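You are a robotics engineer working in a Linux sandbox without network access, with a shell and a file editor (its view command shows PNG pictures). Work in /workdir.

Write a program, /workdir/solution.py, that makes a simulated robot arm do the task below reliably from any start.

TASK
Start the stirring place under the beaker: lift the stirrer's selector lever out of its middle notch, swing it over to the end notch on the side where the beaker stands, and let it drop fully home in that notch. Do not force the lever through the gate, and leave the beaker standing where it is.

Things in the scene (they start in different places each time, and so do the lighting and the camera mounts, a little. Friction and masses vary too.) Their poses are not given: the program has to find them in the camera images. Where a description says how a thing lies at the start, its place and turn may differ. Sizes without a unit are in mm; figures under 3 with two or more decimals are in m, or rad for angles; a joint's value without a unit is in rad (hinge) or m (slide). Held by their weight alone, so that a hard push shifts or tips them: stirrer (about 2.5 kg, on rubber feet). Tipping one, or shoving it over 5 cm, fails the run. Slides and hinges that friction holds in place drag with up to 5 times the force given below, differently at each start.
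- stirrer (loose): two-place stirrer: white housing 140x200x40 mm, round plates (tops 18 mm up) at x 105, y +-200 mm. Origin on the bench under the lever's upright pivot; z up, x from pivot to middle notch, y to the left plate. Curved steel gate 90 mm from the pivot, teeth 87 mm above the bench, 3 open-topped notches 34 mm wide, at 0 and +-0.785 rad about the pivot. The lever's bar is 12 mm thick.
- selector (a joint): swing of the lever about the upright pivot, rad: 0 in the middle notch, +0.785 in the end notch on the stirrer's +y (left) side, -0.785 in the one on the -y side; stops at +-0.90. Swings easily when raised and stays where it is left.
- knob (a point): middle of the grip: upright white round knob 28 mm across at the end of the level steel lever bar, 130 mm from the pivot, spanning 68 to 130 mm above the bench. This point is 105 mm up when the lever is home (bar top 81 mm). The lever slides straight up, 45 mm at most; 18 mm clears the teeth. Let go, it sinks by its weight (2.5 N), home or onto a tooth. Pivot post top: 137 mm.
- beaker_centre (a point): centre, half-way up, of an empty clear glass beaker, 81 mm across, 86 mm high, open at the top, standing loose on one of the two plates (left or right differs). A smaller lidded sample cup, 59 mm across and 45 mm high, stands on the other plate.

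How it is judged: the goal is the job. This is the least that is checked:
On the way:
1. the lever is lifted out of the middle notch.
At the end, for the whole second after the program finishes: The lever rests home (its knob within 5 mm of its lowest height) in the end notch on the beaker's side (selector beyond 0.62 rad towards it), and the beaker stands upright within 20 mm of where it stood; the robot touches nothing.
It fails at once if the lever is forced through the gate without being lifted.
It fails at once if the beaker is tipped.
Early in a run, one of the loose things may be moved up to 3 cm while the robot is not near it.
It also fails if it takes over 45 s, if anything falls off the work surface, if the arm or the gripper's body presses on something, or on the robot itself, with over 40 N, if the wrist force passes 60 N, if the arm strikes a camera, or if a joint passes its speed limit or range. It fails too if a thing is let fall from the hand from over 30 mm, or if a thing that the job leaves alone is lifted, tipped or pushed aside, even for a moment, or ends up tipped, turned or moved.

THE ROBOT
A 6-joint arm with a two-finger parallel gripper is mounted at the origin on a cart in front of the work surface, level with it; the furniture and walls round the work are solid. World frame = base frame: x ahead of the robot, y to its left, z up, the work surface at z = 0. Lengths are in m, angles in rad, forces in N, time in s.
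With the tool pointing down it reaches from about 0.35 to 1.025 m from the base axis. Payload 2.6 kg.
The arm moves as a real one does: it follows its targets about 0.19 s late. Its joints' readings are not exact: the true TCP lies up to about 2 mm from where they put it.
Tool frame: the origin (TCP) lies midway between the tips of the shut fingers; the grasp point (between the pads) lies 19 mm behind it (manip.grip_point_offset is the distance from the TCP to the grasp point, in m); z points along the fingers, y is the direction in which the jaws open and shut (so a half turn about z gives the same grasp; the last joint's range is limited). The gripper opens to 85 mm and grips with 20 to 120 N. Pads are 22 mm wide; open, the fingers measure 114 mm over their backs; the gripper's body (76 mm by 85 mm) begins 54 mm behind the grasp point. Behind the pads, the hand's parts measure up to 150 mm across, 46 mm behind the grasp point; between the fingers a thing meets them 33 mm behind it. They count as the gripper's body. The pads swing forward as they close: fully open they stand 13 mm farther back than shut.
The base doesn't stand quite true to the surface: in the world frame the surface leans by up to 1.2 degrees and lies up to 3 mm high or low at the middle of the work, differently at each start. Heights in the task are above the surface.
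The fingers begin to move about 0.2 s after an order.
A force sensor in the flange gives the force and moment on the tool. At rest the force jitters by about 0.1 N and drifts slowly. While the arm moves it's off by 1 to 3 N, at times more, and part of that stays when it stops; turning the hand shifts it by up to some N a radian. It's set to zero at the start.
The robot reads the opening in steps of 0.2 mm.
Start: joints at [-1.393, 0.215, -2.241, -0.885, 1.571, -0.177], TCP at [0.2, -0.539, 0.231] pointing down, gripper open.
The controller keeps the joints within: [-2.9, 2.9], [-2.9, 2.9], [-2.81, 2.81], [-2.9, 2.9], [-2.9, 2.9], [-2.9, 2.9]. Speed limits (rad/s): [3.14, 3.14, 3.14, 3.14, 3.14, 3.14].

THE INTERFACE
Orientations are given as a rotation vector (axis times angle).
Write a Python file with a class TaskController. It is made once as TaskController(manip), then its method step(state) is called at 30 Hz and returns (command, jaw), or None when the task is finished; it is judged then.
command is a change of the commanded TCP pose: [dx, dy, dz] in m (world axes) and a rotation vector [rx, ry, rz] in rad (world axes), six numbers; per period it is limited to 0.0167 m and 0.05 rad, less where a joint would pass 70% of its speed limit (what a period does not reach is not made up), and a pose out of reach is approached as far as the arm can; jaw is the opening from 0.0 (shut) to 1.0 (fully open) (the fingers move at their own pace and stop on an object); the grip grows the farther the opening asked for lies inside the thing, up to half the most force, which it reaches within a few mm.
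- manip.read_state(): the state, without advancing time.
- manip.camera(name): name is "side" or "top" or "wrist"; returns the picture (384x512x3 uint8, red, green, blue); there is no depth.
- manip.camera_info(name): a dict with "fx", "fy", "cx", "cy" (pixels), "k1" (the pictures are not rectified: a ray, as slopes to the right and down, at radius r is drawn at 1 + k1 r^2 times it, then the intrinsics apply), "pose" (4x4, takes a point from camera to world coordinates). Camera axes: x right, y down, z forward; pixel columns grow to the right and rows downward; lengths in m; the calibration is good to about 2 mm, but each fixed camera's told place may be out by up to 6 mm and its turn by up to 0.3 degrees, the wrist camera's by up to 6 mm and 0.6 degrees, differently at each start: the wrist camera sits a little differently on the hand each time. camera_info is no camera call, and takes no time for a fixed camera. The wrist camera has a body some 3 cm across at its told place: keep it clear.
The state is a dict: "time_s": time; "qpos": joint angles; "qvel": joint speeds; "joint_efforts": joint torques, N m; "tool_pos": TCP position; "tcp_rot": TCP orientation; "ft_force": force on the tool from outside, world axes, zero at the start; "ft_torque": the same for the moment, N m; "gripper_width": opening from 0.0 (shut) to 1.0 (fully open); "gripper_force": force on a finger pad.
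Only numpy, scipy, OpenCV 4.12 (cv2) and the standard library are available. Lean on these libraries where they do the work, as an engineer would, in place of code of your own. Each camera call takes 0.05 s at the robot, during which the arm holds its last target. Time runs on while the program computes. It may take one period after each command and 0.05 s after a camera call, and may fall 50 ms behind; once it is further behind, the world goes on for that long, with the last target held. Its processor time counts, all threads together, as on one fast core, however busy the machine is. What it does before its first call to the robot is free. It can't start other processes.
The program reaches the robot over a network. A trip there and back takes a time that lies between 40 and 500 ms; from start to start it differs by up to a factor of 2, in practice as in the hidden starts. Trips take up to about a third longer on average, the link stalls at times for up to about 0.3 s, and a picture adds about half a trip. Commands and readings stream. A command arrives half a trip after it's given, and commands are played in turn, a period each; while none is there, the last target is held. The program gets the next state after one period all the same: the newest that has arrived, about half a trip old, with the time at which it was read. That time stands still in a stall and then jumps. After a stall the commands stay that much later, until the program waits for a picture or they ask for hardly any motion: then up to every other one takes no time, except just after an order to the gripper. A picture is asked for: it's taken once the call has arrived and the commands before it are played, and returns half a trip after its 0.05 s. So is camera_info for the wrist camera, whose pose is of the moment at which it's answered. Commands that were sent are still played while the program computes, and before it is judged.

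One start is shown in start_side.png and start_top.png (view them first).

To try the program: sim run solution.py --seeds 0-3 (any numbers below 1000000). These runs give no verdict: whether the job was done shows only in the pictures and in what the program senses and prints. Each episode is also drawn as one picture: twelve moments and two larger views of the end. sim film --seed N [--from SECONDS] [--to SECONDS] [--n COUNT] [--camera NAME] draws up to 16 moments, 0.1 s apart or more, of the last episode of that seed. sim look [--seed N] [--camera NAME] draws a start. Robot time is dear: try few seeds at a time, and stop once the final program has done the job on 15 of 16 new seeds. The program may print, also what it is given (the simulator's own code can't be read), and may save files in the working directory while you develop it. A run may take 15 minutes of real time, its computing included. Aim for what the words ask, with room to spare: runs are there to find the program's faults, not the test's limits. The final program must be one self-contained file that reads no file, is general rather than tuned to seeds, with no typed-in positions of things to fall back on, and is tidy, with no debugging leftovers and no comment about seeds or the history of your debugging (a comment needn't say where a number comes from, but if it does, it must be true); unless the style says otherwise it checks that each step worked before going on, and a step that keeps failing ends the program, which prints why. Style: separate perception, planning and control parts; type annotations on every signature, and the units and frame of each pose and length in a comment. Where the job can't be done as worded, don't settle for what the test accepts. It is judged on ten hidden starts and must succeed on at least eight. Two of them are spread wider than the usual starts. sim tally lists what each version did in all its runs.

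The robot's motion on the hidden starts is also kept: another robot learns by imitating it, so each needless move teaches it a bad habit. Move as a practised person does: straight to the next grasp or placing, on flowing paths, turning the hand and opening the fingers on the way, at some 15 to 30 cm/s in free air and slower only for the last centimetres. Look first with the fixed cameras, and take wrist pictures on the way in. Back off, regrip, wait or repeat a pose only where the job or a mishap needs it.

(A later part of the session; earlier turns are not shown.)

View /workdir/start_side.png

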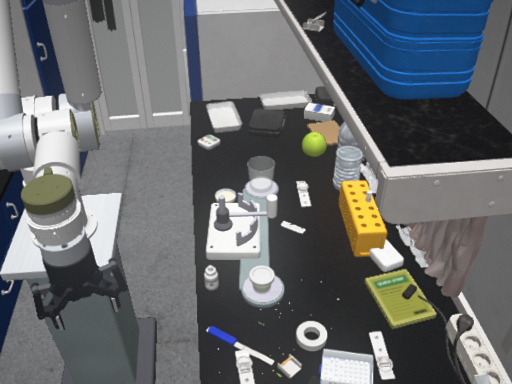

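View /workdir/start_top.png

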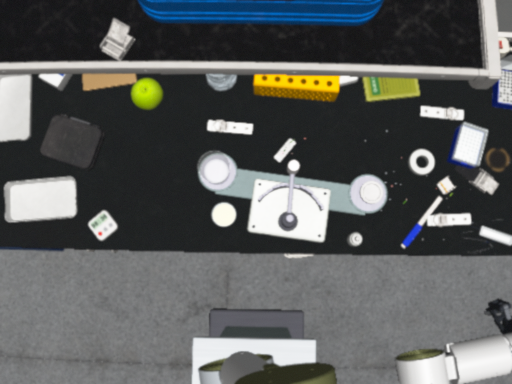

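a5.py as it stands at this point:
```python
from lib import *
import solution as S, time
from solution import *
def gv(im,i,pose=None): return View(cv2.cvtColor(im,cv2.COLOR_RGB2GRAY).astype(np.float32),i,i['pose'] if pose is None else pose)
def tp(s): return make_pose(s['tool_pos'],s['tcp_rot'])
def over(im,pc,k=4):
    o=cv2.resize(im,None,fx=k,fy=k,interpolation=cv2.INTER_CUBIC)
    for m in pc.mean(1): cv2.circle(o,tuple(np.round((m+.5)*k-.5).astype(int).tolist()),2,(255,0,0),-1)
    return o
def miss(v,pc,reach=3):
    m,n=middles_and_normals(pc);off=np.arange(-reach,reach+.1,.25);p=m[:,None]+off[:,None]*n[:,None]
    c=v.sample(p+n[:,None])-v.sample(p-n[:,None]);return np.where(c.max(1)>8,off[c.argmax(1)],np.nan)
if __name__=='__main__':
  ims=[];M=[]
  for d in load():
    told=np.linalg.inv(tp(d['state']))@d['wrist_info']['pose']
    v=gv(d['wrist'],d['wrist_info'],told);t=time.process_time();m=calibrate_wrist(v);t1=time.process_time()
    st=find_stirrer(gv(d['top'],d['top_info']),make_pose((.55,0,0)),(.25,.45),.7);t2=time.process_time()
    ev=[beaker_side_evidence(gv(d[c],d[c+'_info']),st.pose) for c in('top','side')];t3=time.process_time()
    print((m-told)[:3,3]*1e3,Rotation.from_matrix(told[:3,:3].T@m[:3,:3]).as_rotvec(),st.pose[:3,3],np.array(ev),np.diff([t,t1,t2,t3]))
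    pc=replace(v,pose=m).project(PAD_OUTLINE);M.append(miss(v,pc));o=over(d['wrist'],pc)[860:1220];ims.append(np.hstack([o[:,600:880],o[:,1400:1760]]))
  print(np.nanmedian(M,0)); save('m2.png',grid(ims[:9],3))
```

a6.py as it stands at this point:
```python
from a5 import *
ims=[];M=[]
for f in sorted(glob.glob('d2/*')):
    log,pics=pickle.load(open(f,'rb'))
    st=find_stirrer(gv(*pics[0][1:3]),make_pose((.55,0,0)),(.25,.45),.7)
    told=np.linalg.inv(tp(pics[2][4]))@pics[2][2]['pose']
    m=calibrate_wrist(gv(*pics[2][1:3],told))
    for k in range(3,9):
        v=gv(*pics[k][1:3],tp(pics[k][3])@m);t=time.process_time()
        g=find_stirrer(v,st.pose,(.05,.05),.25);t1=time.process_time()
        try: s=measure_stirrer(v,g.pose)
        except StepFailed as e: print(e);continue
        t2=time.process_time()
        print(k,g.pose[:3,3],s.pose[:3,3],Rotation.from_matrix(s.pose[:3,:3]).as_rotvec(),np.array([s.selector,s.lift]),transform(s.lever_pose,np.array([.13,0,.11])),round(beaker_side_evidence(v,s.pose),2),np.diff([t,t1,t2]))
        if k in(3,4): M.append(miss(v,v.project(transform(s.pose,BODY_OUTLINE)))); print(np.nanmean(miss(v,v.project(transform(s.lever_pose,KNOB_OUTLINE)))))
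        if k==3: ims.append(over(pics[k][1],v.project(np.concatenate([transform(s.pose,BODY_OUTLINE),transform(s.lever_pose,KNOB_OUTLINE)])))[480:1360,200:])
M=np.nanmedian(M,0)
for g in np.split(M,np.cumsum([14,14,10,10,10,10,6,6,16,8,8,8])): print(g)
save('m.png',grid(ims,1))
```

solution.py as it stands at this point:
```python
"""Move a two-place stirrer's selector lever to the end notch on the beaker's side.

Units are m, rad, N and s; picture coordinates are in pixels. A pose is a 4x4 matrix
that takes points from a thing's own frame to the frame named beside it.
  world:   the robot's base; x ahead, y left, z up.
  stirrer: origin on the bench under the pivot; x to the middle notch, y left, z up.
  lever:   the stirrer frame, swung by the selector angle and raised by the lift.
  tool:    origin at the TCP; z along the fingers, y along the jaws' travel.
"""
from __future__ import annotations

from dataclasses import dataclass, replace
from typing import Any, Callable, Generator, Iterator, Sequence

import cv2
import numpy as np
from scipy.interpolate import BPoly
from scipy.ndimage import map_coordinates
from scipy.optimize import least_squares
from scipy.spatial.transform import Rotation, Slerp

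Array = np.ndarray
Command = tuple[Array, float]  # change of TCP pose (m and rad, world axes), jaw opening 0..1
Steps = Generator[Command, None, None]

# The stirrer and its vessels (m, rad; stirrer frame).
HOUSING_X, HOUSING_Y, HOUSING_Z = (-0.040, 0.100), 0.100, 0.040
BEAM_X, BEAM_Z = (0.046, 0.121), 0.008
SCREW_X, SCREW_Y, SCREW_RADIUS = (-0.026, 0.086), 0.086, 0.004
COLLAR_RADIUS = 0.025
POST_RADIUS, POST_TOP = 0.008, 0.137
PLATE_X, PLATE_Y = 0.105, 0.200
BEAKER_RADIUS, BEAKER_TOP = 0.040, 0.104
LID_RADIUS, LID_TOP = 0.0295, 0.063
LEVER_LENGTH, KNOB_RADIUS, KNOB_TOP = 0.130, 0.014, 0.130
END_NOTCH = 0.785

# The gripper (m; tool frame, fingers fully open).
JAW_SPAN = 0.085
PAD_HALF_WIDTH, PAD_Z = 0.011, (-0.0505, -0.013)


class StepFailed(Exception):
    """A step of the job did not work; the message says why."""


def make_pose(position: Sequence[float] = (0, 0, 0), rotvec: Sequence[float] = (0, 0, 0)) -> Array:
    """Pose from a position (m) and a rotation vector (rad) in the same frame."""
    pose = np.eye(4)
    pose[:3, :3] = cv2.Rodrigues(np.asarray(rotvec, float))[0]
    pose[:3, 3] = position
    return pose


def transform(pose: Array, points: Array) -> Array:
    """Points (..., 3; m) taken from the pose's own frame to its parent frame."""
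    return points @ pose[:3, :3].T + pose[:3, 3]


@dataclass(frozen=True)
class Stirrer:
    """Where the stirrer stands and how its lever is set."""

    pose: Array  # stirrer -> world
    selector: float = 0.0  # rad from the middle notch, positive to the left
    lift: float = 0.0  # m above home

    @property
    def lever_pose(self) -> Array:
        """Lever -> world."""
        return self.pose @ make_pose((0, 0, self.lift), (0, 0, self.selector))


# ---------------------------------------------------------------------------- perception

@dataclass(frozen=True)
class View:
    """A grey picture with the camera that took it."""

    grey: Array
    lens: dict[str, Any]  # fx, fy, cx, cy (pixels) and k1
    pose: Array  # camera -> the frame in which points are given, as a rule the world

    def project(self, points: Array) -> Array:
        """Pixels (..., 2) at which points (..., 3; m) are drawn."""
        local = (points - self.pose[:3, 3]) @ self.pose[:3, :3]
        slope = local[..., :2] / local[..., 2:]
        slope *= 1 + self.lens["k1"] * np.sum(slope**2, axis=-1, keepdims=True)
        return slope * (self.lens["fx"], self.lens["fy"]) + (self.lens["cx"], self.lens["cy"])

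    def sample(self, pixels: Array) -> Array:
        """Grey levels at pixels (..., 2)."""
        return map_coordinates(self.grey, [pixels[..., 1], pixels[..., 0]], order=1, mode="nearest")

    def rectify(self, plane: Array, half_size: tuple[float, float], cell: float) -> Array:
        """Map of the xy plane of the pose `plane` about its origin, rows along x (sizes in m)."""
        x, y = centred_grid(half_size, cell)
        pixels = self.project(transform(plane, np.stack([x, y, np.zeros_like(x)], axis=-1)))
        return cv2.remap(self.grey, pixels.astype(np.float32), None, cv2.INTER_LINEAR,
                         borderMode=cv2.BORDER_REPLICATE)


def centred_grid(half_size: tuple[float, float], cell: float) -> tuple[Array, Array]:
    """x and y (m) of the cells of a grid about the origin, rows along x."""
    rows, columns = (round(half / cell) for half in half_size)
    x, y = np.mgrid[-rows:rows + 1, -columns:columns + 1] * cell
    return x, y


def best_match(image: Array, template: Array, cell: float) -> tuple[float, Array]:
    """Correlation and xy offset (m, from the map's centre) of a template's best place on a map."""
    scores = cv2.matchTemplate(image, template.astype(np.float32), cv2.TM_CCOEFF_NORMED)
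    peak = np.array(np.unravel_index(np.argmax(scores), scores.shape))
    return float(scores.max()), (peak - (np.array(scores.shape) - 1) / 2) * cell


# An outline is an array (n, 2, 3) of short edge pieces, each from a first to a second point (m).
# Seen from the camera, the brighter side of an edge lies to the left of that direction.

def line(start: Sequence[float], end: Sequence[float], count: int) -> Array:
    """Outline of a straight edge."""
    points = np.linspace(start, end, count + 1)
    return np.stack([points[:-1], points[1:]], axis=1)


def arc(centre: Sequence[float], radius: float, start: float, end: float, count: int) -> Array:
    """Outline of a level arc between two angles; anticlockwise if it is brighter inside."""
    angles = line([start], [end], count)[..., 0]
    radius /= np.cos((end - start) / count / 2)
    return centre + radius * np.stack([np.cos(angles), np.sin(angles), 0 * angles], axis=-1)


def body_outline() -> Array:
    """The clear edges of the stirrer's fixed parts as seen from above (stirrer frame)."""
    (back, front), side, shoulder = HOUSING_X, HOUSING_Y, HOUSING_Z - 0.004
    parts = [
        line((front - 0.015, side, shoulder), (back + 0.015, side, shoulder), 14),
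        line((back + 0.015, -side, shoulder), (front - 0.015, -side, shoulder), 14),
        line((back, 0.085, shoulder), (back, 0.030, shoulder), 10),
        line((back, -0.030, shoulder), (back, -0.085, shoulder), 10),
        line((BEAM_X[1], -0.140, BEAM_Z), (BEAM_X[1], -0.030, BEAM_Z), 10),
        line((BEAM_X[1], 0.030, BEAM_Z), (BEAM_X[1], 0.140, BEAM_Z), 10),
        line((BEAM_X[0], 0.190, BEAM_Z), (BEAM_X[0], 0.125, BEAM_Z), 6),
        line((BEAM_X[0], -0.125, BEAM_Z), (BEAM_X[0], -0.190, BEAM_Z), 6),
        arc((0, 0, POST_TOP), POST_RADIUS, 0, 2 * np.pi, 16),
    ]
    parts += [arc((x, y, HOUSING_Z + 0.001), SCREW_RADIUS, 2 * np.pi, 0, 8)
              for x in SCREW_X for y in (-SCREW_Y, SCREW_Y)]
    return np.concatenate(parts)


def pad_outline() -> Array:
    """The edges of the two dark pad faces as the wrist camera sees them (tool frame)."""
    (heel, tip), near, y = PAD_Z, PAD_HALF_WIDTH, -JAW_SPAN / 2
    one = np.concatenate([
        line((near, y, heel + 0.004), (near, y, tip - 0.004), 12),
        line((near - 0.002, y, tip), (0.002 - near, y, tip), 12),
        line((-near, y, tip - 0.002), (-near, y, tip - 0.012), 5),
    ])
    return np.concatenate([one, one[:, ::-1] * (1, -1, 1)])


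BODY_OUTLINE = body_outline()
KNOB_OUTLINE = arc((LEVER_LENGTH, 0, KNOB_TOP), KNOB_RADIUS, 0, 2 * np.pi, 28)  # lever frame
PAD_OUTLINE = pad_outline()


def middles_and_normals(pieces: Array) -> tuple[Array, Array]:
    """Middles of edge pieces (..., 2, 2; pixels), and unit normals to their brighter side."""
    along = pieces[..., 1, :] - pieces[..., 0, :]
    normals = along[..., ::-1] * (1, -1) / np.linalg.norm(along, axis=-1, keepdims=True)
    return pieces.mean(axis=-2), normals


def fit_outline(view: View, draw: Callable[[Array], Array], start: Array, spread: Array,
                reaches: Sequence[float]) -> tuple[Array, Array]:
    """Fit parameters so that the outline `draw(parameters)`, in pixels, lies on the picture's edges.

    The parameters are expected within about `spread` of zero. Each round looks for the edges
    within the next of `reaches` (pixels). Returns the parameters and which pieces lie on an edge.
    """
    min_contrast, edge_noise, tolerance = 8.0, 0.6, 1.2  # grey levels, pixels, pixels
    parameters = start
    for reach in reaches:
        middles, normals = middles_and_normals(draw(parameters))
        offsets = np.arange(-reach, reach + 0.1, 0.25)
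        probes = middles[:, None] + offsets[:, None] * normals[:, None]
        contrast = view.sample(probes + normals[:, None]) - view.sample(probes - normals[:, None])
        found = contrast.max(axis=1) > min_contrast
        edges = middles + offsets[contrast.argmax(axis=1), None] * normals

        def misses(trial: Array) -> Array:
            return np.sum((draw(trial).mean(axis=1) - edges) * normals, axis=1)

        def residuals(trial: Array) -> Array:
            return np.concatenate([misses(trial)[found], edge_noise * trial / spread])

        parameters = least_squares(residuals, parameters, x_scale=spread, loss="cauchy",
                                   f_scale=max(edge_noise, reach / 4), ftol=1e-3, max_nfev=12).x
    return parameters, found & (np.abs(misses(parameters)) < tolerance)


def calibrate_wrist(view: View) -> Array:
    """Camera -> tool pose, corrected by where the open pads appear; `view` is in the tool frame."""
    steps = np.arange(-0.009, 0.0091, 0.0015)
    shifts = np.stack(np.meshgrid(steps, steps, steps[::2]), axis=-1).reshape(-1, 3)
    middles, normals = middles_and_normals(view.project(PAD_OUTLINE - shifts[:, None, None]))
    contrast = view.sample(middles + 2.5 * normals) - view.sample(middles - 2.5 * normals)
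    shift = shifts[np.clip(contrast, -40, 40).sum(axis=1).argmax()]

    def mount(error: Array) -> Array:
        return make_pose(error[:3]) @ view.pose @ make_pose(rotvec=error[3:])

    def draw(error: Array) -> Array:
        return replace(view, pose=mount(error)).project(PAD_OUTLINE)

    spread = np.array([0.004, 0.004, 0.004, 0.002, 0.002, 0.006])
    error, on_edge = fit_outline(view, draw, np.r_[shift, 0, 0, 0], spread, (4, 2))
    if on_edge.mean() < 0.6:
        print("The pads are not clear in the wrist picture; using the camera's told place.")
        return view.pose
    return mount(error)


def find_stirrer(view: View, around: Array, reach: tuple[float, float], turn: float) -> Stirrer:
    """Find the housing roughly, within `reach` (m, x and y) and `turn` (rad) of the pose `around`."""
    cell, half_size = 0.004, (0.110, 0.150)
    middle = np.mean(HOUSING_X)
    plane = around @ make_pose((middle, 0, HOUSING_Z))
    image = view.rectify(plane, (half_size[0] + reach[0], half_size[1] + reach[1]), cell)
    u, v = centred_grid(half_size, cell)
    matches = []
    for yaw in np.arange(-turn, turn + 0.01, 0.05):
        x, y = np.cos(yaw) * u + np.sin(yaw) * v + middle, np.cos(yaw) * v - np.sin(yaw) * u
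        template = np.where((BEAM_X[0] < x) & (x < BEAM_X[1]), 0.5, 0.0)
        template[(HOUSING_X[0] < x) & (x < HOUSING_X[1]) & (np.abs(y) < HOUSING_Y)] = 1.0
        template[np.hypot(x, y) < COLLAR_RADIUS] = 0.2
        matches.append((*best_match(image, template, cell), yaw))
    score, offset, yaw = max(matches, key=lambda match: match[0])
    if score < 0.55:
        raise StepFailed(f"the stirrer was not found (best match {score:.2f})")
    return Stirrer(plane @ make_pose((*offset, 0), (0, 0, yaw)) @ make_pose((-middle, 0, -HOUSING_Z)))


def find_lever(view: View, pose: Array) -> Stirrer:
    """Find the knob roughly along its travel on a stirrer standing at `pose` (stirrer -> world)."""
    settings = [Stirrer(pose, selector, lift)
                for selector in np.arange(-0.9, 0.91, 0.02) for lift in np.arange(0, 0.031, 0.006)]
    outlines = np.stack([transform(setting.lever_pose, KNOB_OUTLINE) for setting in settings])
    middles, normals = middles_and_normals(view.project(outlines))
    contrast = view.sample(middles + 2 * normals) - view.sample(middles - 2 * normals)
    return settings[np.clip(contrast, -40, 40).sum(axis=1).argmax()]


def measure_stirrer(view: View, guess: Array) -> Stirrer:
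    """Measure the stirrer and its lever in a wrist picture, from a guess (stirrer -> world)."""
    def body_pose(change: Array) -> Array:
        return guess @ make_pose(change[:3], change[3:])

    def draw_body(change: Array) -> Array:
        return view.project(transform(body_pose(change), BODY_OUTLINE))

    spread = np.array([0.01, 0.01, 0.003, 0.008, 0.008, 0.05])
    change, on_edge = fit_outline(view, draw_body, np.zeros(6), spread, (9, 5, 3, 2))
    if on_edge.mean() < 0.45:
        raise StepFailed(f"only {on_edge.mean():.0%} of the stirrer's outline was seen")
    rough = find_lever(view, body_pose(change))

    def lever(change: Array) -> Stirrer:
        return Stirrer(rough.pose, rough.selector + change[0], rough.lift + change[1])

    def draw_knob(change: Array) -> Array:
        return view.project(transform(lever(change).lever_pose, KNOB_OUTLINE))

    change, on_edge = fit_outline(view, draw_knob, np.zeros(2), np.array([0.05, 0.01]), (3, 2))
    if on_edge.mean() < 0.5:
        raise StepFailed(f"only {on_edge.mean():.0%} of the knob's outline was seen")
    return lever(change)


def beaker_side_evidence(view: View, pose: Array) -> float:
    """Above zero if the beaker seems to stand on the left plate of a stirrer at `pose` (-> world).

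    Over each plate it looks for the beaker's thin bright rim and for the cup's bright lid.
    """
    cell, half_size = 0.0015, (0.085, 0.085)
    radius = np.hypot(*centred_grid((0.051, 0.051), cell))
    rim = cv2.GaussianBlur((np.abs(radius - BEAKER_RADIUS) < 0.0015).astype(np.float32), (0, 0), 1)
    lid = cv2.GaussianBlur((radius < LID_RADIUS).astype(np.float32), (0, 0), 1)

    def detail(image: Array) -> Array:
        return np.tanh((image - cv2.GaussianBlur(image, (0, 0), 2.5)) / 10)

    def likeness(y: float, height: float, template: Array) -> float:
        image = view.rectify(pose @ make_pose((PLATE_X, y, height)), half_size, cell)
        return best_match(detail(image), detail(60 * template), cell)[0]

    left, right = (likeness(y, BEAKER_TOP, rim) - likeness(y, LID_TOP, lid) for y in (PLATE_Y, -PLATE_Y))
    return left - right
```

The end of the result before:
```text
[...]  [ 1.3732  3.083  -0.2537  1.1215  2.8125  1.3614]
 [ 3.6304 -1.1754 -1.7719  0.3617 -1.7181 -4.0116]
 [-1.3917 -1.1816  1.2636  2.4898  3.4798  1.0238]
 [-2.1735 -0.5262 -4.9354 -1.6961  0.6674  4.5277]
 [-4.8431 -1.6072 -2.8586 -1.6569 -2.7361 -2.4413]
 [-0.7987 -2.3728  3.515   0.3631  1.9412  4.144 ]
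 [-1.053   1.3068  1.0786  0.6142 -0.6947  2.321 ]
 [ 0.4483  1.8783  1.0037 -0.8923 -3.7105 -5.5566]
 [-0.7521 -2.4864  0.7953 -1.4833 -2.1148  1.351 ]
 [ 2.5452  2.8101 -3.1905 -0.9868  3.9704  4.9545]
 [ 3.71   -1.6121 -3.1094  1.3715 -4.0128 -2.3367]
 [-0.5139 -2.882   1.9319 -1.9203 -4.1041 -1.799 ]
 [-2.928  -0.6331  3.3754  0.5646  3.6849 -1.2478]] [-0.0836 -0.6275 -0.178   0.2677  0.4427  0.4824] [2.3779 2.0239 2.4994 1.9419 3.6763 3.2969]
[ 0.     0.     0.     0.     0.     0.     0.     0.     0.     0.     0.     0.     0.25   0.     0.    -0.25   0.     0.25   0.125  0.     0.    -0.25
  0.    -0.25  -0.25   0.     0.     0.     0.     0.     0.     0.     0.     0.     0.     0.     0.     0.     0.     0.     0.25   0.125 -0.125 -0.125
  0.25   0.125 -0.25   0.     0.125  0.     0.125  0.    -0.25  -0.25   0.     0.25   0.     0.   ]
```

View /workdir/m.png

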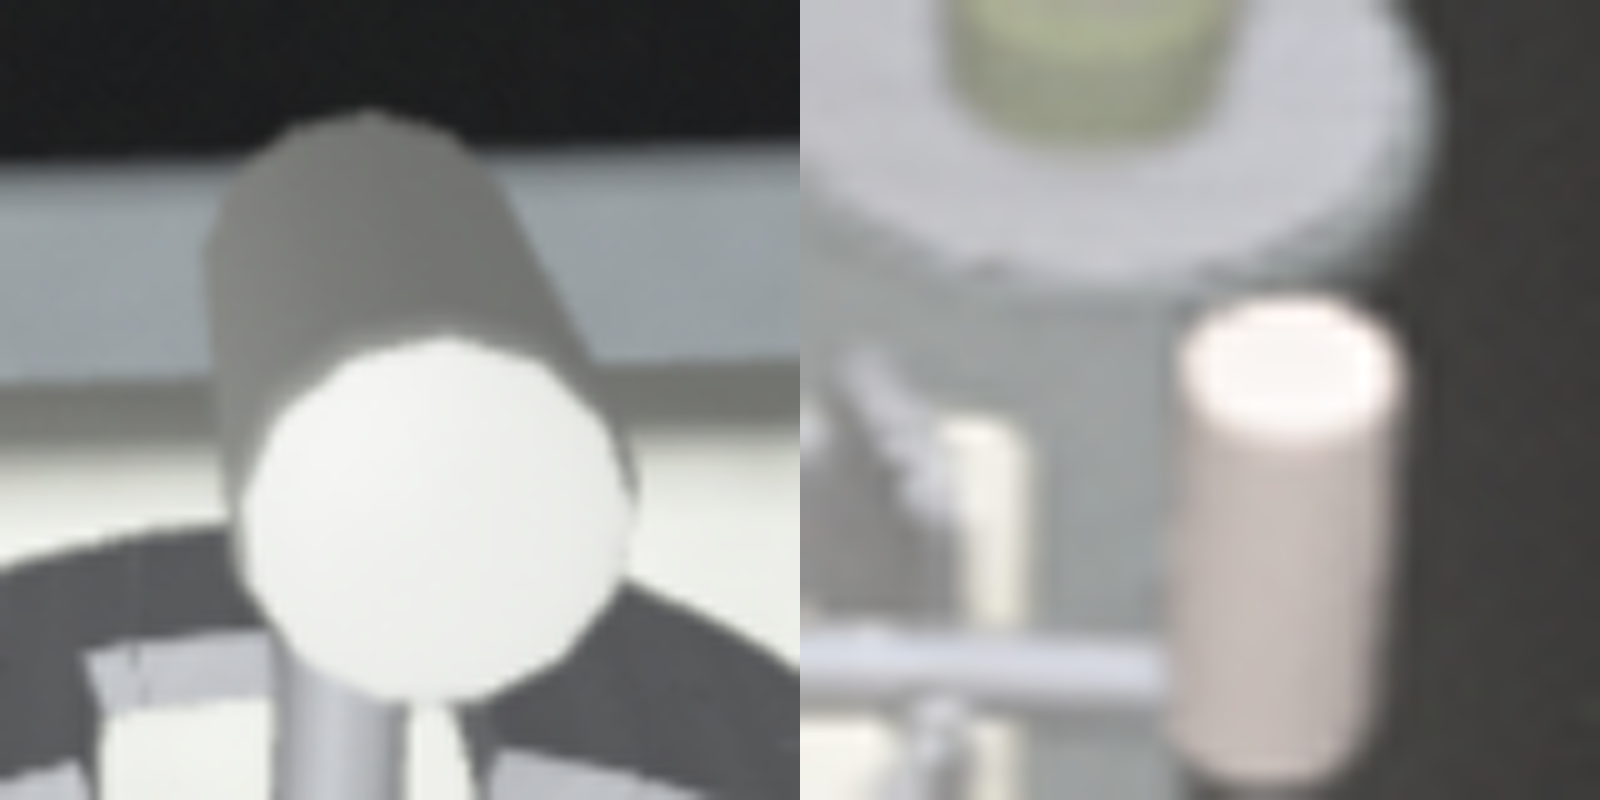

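```bash
cd /workdir; python3 - <<'E'
s=open('solution.py').read()
a=s.index('def pad_outline');b=s.index('BODY_OUTLINE = ')
s=s[:a]+'''def pad_outline() -> Array:
    """The edges of the two dark pad faces as the wrist camera sees them (tool frame)."""
    x, y = PAD_HALF_WIDTH, -PAD_FACE_Y
    one = np.concatenate([
        line((x, y - PAD_THICKNESS, PAD_TIP_Z - 0.031), (x, y - PAD_THICKNESS, PAD_TIP_Z - 0.004), 12),
        line((x - 0.004, y, PAD_TIP_Z), (0.002 - x, y, PAD_TIP_Z), 12),
        line((-x, y, PAD_TIP_Z - 0.002), (-x, y, PAD_TIP_Z - 0.012), 5),
    ])
    return np.concatenate([one, one[:, ::-1] * (1, -1, 1)])


'''+s[b:]
s=s.replace("PAD_HALF_WIDTH, PAD_Z = 0.011, (-0.0505, -0.013)","""PAD_HALF_WIDTH, PAD_THICKNESS, PAD_FACE_Y, PAD_TIP_Z = 0.011, 0.0012, 0.0423, -0.0154
HAND_BOXES = (  # x, y and z ranges that enclose one half of the hand, a little generously
    ((-0.012, 0.012), (0.041, 0.056), (-0.055, -0.014)),
    ((-0.019, 0.019), (0.030, 0.075), (-0.090, -0.050)),
    ((-0.038, 0.036), (0.000, 0.043), (-0.090, -0.073)),
)""")
s=s.replace("""as a rule the world

""","""as a rule the world
    hidden: Array | None = None  # mask of the pixels that the hand covers

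""")
s=s.replace('''    def rectify(''','''    def shows(self, pixels: Array) -> Array:
        """Whether the scene can be seen at pixels (..., 2)."""
        hidden = np.zeros(self.grey.shape, np.uint8) if self.hidden is None else self.hidden
        return map_coordinates(hidden, [pixels[..., 1], pixels[..., 0]], order=0, cval=1) == 0

    def rectify(''')
s=s.replace("found = contrast.max(axis=1) > min_contrast","visible = view.shows(middles)\n        found = visible & (contrast.max(axis=1) > min_contrast)")
s=s.replace("return parameters, found & (np.abs(misses(parameters)) < tolerance)","return parameters, np.sum(found & (np.abs(misses(parameters)) < tolerance)) / max(visible.sum(), 1)")
s=s.replace("tuple[Array, Array]:\n    \"\"\"Fit","tuple[Array, float]:\n    \"\"\"Fit").replace("on_edge.mean()","agreement").replace("on_edge","agreement")
s=s.replace("Returns the parameters and which pieces lie on an edge.","Returns the parameters and the share of the visible\n    outline that lies on an edge.")
s=s.replace('''def find_stirrer(''','''def hand_mask(view: View) -> Array:
    """Mask of the pixels that the open hand covers; `view` is a wrist view in the tool frame."""
    mask = np.zeros(view.grey.shape, np.uint8)
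    for box, mirror in product(HAND_BOXES, (1, -1)):
        corners = view.project(np.array(list(product(*box))) * (1, mirror, 1))
        cv2.fillConvexPoly(mask, cv2.convexHull(np.round(corners).astype(np.int32)), 1)
    return mask


def find_stirrer(''')
s=s.replace("from typing","from itertools import product\nfrom typing")
s=s.replace("LEVER_LENGTH, KNOB_RADIUS, KNOB_TOP = 0.130, 0.014, 0.130","LEVER_LENGTH, KNOB_WIDTH, KNOB_TOP, KNOB_TOP_RADIUS = 0.130, 0.028, 0.130, 0.0125").replace("KNOB_TOP), KNOB_RADIUS","KNOB_TOP), KNOB_TOP_RADIUS")
open('solution.py','w').write(s)
E
cat > a8.py <<'E'
from a5 import *
names='hb hy sh bx0 bx1 bz sx0 sx1 sy sr pr kr'.split()
q0=np.array([-.04,.1,.036,.046,.121,.008,-.026,.086,.086,.004,.008,.0125])
def outl(q):
    hb,hy,sh,bx0,bx1,bz,sx0,sx1,sy,sr,pr,kr=q
    parts=[line((.085,hy,sh),(-.025,hy,sh),14),line((-.025,-hy,sh),(.085,-hy,sh),14),line((hb,.085,sh),(hb,.03,sh),10),line((hb,-.03,sh),(hb,-.085,sh),10),
      line((bx1,-.14,bz),(bx1,-.03,bz),10),line((bx1,.03,bz),(bx1,.14,bz),10),line((bx0,.19,bz),(bx0,.125,bz),6),line((bx0,-.125,bz),(bx0,-.19,bz),6),arc((0,0,.137),pr,0,2*np.pi,16)]
    parts+=[arc((x,y,.041),sr,2*np.pi,0,8) for x in(sx0,sx1) for y in(-sy,sy)]
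    return np.concatenate(parts),arc((.13,0,.13),kr,0,2*np.pi,28)
V=[];X=[];ims=[]
for j,f in enumerate(sorted(glob.glob('d2/*'))):
    log,pics=pickle.load(open(f,'rb'))
    st=find_stirrer(gv(*pics[0][1:3]),make_pose((.55,0,0)),(.25,.45),.7)
    told=np.linalg.inv(tp(pics[2][4]))@pics[2][2]['pose']
    v0=gv(*pics[2][1:3],told);m=calibrate_wrist(v0);mask=hand_mask(replace(v0,pose=m))
    for k in(4,6,8): V.append((j,replace(gv(*pics[k][1:3],m),hidden=mask),tp(pics[k][3])))
    v=replace(V[-3][1],pose=V[-3][2]@m);s=measure_stirrer(v,find_stirrer(v,st.pose,(.05,.05),.25).pose)
    X+=[*s.pose[:3,3],*Rotation.from_matrix(s.pose[:3,:3]).as_rotvec(),s.selector,0,0,0,0,0,0]
    ims.append(np.where(mask[...,None]>0,pics[4][1]//2+np.array([90,0,0],np.uint8),pics[4][1]))
x=np.r_[q0,X]
def draw(x,i):
    j,v,T=V[i];p=x[12+13*j:25+13*j];b,k=outl(x[:12]);s=Stirrer(make_pose(p[:3],p[3:6]),p[6])
    return replace(v,pose=T@make_pose(p[7:10])@v.pose@make_pose(rotvec=p[10:])).project(np.concatenate([transform(s.pose,b),transform(s.lever_pose,k)]))
for r in(4,3,2,2):
    E=[]
    for i in range(len(V)):
        pc=draw(x,i);m,n=middles_and_normals(pc);o=miss(V[i][1],pc,r);E.append((m+np.nan_to_num(o)[:,None]*n,n,~np.isnan(o)&V[i][1].shows(m)))
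    def f(x):
        p=x[12:].reshape(-1,13)
        return np.concatenate([np.sum((draw(x,i).mean(1)-e)*n,1)[ok]/.5 for i,(e,n,ok) in enumerate(E)]+[(p[:,7:]/[.0005,.0005,.0005,.003,.003,.003]).ravel(),(p[:,2:5]/[.002,.01,.01]).ravel(),(x[:12]-q0)/.003])
    x=least_squares(f,x,x_scale=.001,loss='cauchy',max_nfev=20).x
print(dict(zip(names,np.round(x[:12]*1e3,1).tolist())));print(x[12:].reshape(-1,13))
for i in range(6):
    M=np.where(E[i][2],miss(V[i][1],draw(x,i),2),np.nan);print(np.array([np.nanmedian(g) for g in np.split(M,np.cumsum([14,14,10,10,10,10,6,6,16,8,8,8,8]))]),np.nanstd(M))
save('m.png',cv2.resize(grid(ims,2),None,fx=1.8,fy=1.8))
E
python3 a8.py 2>/dev/null || python3 a8.py
```

View /workdir/m.png

```text
Traceback (most recent call last):
  File "/workdir/a8.py", line 17, in <module>
    v=replace(V[-3][1],pose=V[-3][2]@m);s=measure_stirrer(v,find_stirrer(v,st.pose,(.05,.05),.25).pose)
                                          ~~~~~~~~~~~~~~~^^^^^^^^^^^^^^^^^^^^^^^^^^^^^^^^^^^^^^^^^^^^^^
  File "/workdir/solution.py", line 300, in measure_stirrer
    raise StepFailed(f"only {agreement:.0%} of the knob's outline was seen")
solution.StepFailed: only 29% of the knob's outline was seen
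```

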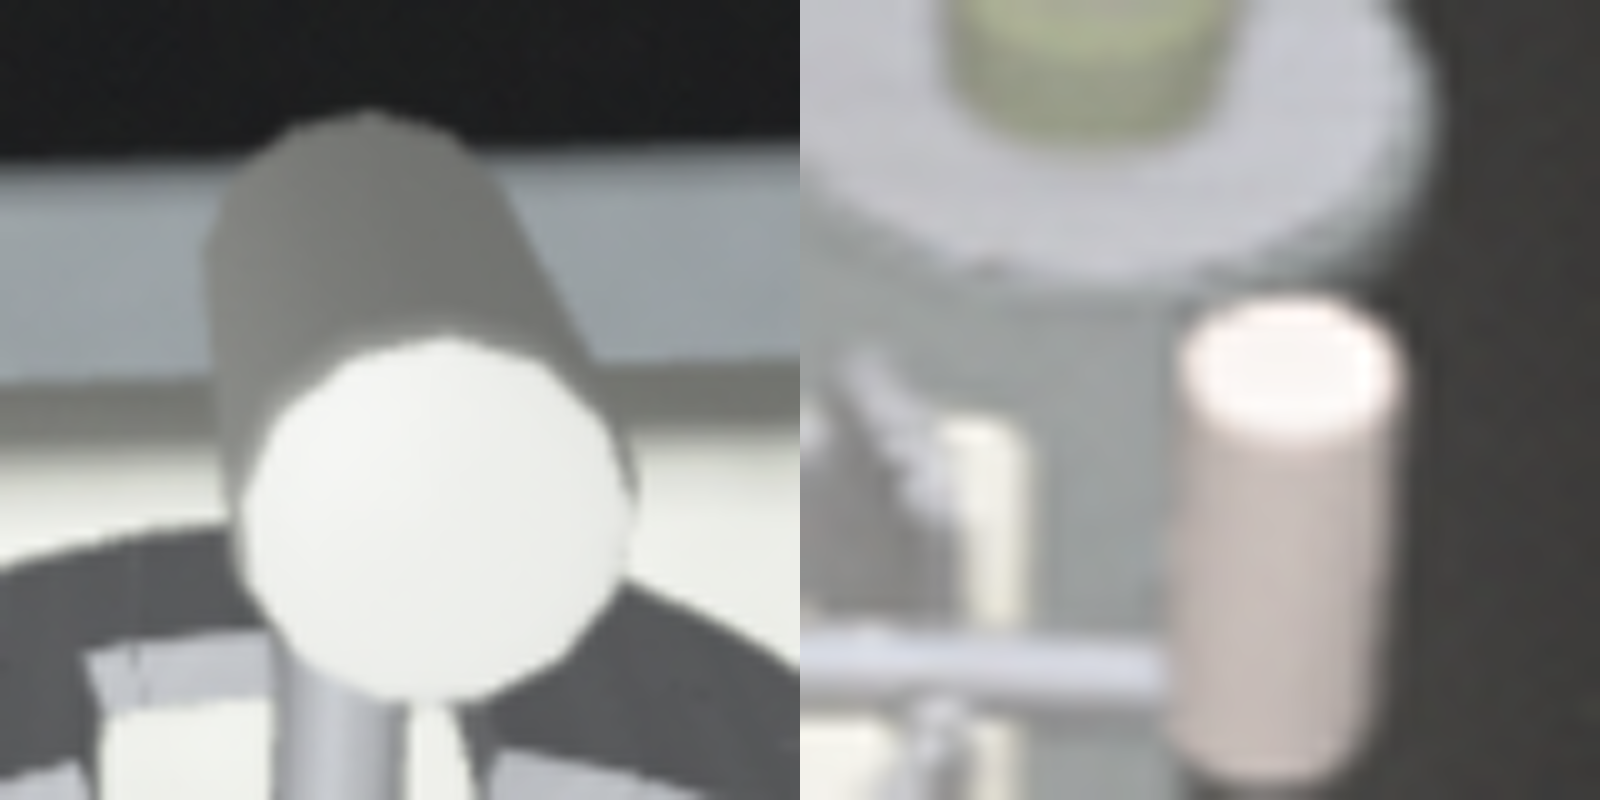

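```bash
cd /workdir; cat > a9.py <<'E'
from a5 import *
ims=[]
orig=S.fit_outline
def fo(view,draw,start,spread,reaches):
    r=orig(view,draw,start,spread,reaches);print(len(start),r);L.append((draw(start),draw(r[0])));return r
S.fit_outline=fo
for j,f in enumerate(sorted(glob.glob('d2/*'))):
    log,pics=pickle.load(open(f,'rb'));L=[]
    st=find_stirrer(gv(*pics[0][1:3]),make_pose((.55,0,0)),(.25,.45),.7)
    told=np.linalg.inv(tp(pics[2][4]))@pics[2][2]['pose']
    v0=gv(*pics[2][1:3],told);m=calibrate_wrist(v0);mask=hand_mask(replace(v0,pose=m))
    v=replace(gv(*pics[4][1:3],tp(pics[4][3])@m),hidden=mask)
    try: print(measure_stirrer(v,find_stirrer(v,st.pose,(.05,.05),.25).pose))
    except StepFailed as e: print(e)
    ims.append(over(np.where(mask[...,None]>0,pics[4][1]//2+np.array([0,0,90],np.uint8),pics[4][1]),np.concatenate([L[1][1],L[2][1]]))[480:1400,200:])
save('m.png',grid(ims,1))
E
python3 a9.py
```

View /workdir/m.png

```text
6 (array([ 0.0022, -0.0035,  0.0011,  0.0005,  0.0093,  0.0052]), np.float64(0.9827586206896551))
6 (array([-0.0022,  0.0016, -0.0021,  0.0052, -0.0196,  0.0319]), np.float64(0.9516129032258065))
2 (array([-0.01  ,  0.0044]), np.float64(0.2857142857142857))
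only 29% of the knob's outline was seen
6 (array([0.0013, 0.0035, 0.0002, 0.0002, 0.0007, 0.0032]), np.float64(1.0))
6 (array([-0.0022,  0.    , -0.0043,  0.0031, -0.0052, -0.016 ]), np.float64(0.9841269841269841))
2 (array([-0.0072, -0.0146]), np.float64(0.5357142857142857))
Stirrer(pose=array([[ 0.9831, -0.183 , -0.0045,  0.4739],
       [ 0.183 ,  0.9831, -0.004 ,  0.1066],
       [ 0.0051,  0.0031,  1.    , -0.0043],
       [ 0.    ,  0.    ,  0.    ,  1.    ]]), selector=np.float64(0.05284964241199551), lift=np.float64(-0.014617183941465542))
```

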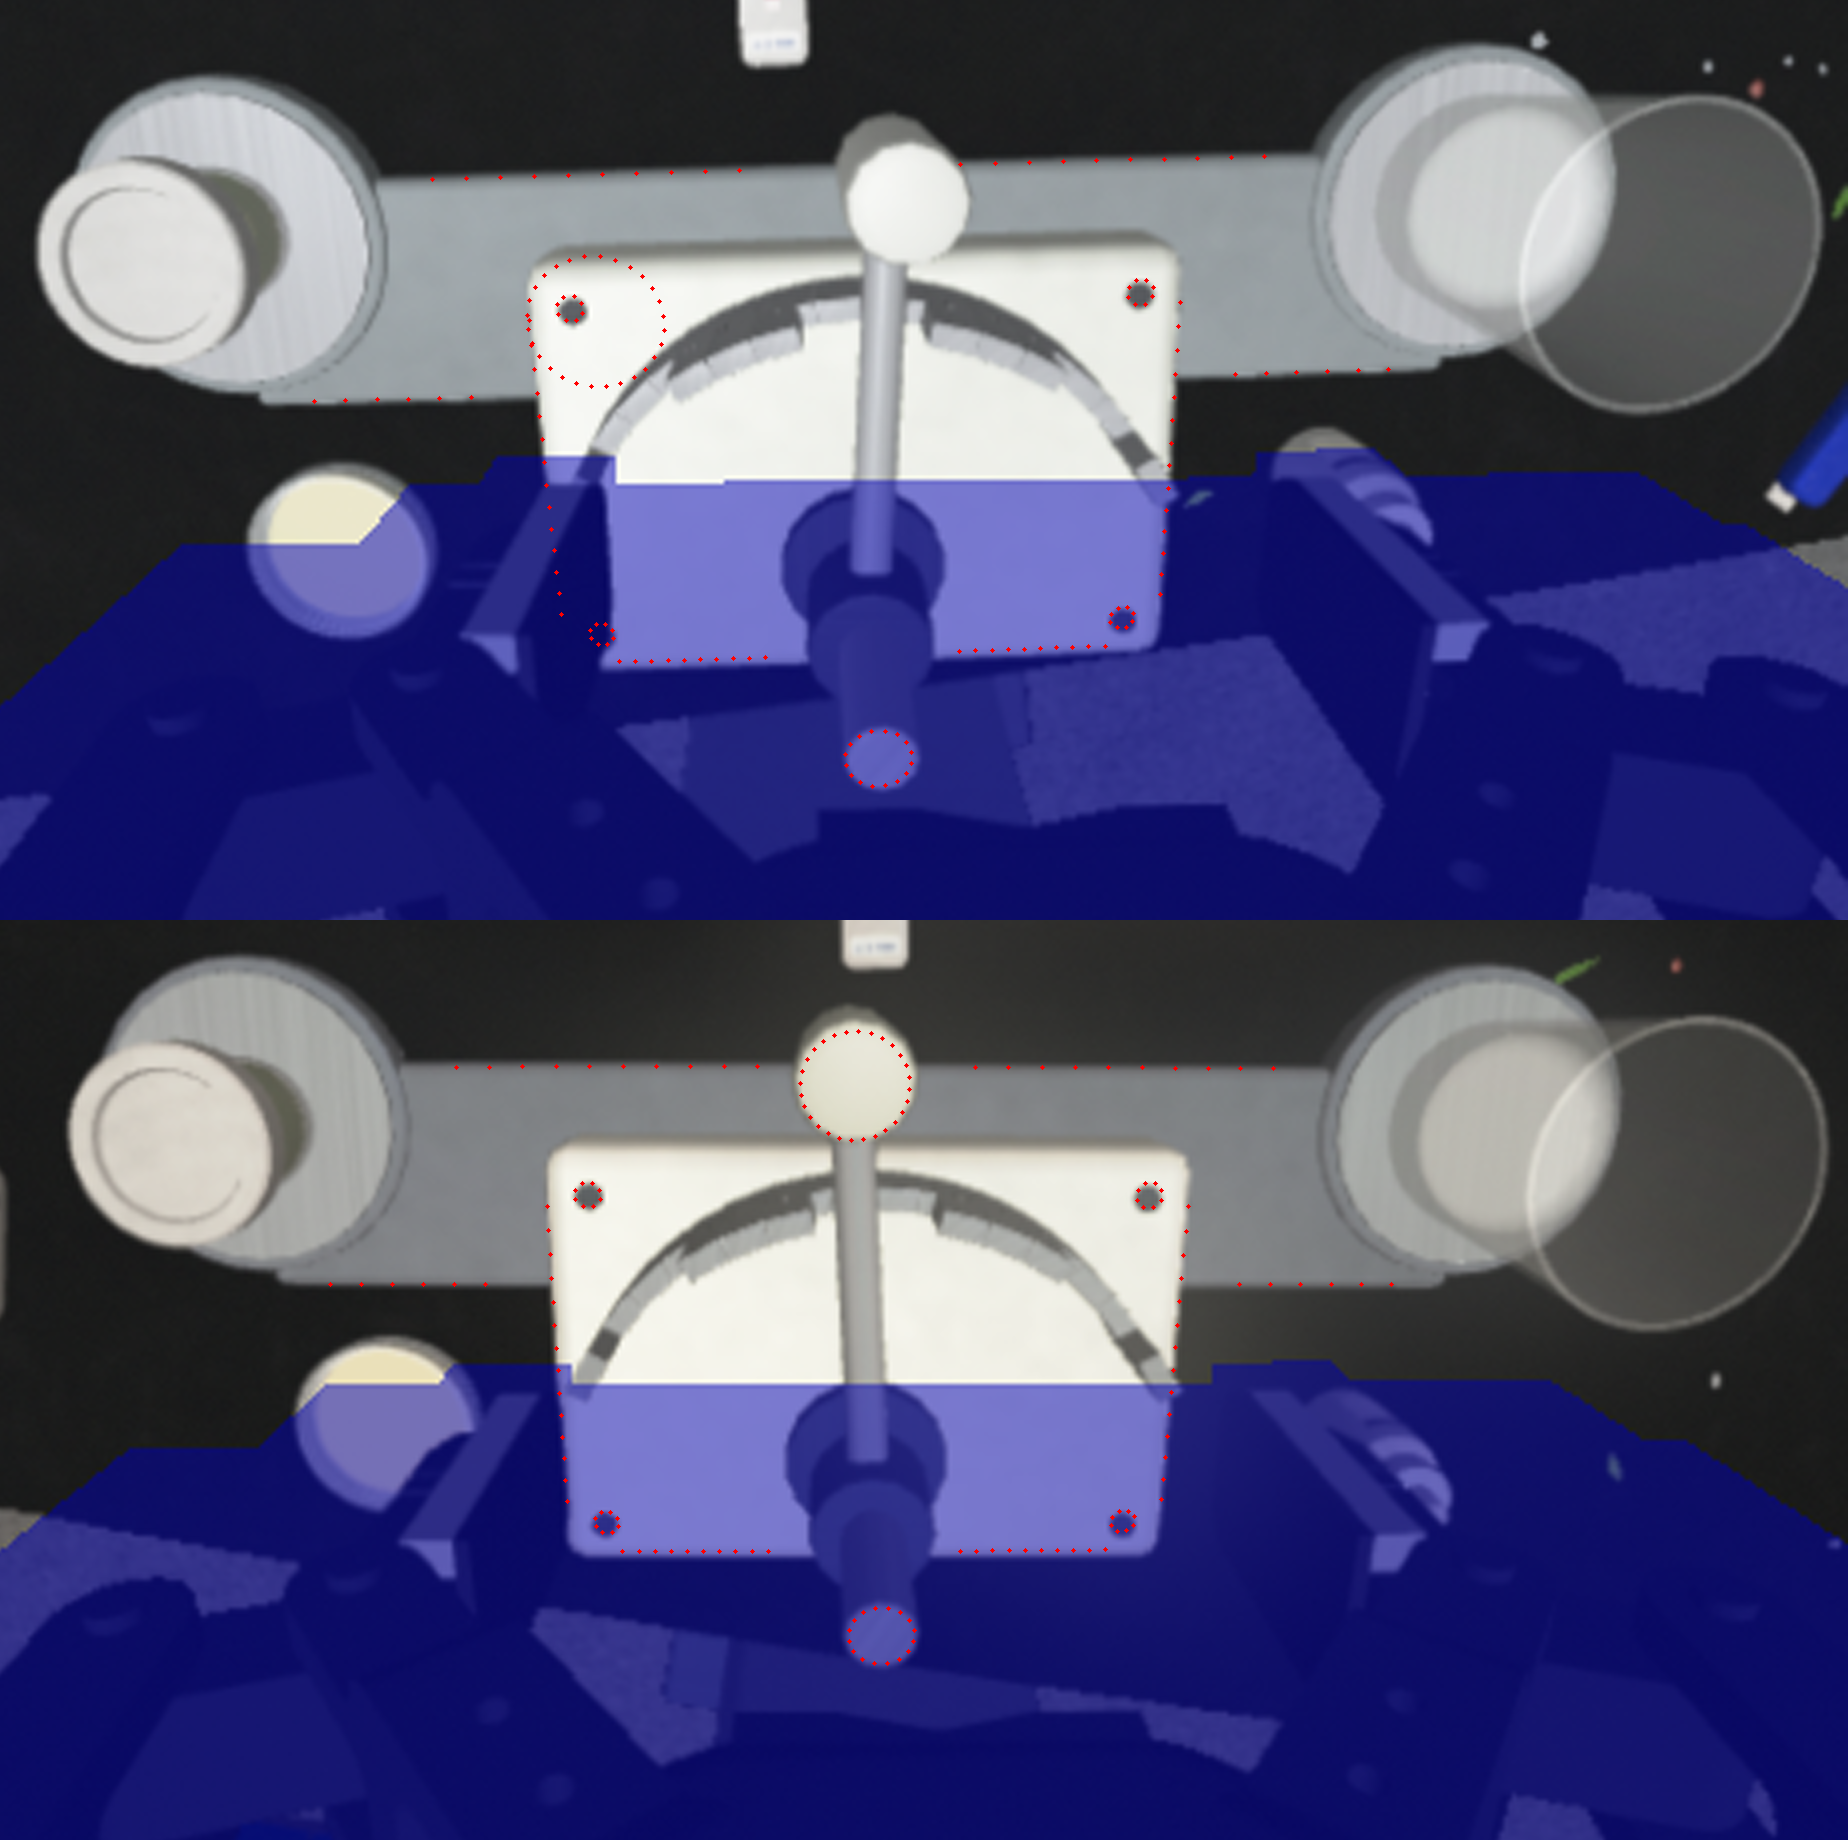

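```bash
cd /workdir; python3 - <<'E'
s=open('solution.py').read()
s=s.replace("""    ((-0.012, 0.012), (0.041, 0.056), (-0.055, -0.014)),
    ((-0.019, 0.019), (0.030, 0.075), (-0.090, -0.050)),
    ((-0.038, 0.036), (0.000, 0.043), (-0.090, -0.073)),""","""    ((-0.012, 0.011), (0.041, 0.053), (-0.055, -0.015)),
    ((-0.014, 0.014), (0.034, 0.075), (-0.095, -0.060)),
    ((-0.010, 0.010), (0.000, 0.043), (-0.095, -0.075)),""")
s=s.replace("def find_lever(view: View, pose: Array)","def find_lever(view: View, guess: Stirrer)")
s=s.replace('''    """Find the knob roughly along its travel on a stirrer standing at `pose` (stirrer -> world)."""
    settings = [Stirrer(pose, selector, lift)
                for selector in np.arange(-0.9, 0.91, 0.02) for lift in np.arange(0, 0.031, 0.006)]''','''    """Find the knob roughly, near the selector angle of `guess`."""
    settings = [Stirrer(guess.pose, guess.selector + swing, lift)
                for swing in np.arange(-0.3, 0.31, 0.015) for lift in np.arange(0, 0.025, 0.006)]''')
s=s.replace("def measure_stirrer(view: View, guess: Array)","def measure_stirrer(view: View, guess: Stirrer)").replace("from a guess (stirrer -> world).","from a guess good to about 8 mm.").replace("return guess @ make","return guess.pose @ make").replace("find_lever(view, body_pose(change))","find_lever(view, replace(guess, pose=body_pose(change)))")
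open('solution.py','w').write(s)
E
sed -i 's/,\.25)\.pose)/,.25))/' a8.py a9.py a6.py; sed -i 's/measure_stirrer(v,g.pose)/measure_stirrer(v,g)/' a6.py; python3 a8.py 2>&1 | grep -v -i warn
```

View /workdir/m.png

```text
  M=np.where(E[i][2],miss(V[i][1],draw(x,i),2),np.nan);print(np.array([np.nanmedian(g) for g in np.split(M,np.cumsum([14,14,10,10,10,10,6,6,16,8,8,8,8]))]),np.nanstd(M))
{'hb': -39.6, 'hy': 98.8, 'sh': 35.5, 'bx0': 47.1, 'bx1': 122.5, 'bz': 9.4, 'sx0': -24.7, 'sx1': 85.1, 'sy': 84.9, 'sr': 4.2, 'pr': 8.5, 'kr': 12.6}
[[ 0.4478 -0.0449  0.0019  0.0104  0.0065 -0.1188 -0.0573 -0.     -0.      0.0001  0.0015 -0.0002  0.0003]
 [ 0.4735  0.1066  0.0005  0.0012  0.025   0.1809  0.0559 -0.     -0.      0.      0.0002  0.0008  0.0005]]
[-0.25   0.     0.     0.     0.     0.125  0.125 -0.125  0.     0.       nan  0.     0.     0.   ] 0.32701494692170274
[ 0.25   0.    -0.125  0.125  0.    -0.125 -0.125 -0.125    nan  0.       nan -0.25   0.     0.   ] 0.3952520380133656
[ 0.25   0.       nan    nan -0.125  0.    -0.25  -0.375    nan    nan    nan  0.25     nan  0.   ] 0.44230769230769235
[ 0.    -0.125  0.     0.     0.    -0.25   0.     0.5    0.     0.125 -0.125  0.    -0.25   0.   ] 0.27680719322702263
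[ 0.     0.    -0.25  -0.25   0.125  0.     0.25   0.5      nan  0.25   0.125  0.     0.     0.   ] 0.3643340967121457
[0.5  0.25  nan  nan 0.   0.25 0.   0.    nan  nan  nan 0.25 0.   0.  ] 0.36154293852721275
```

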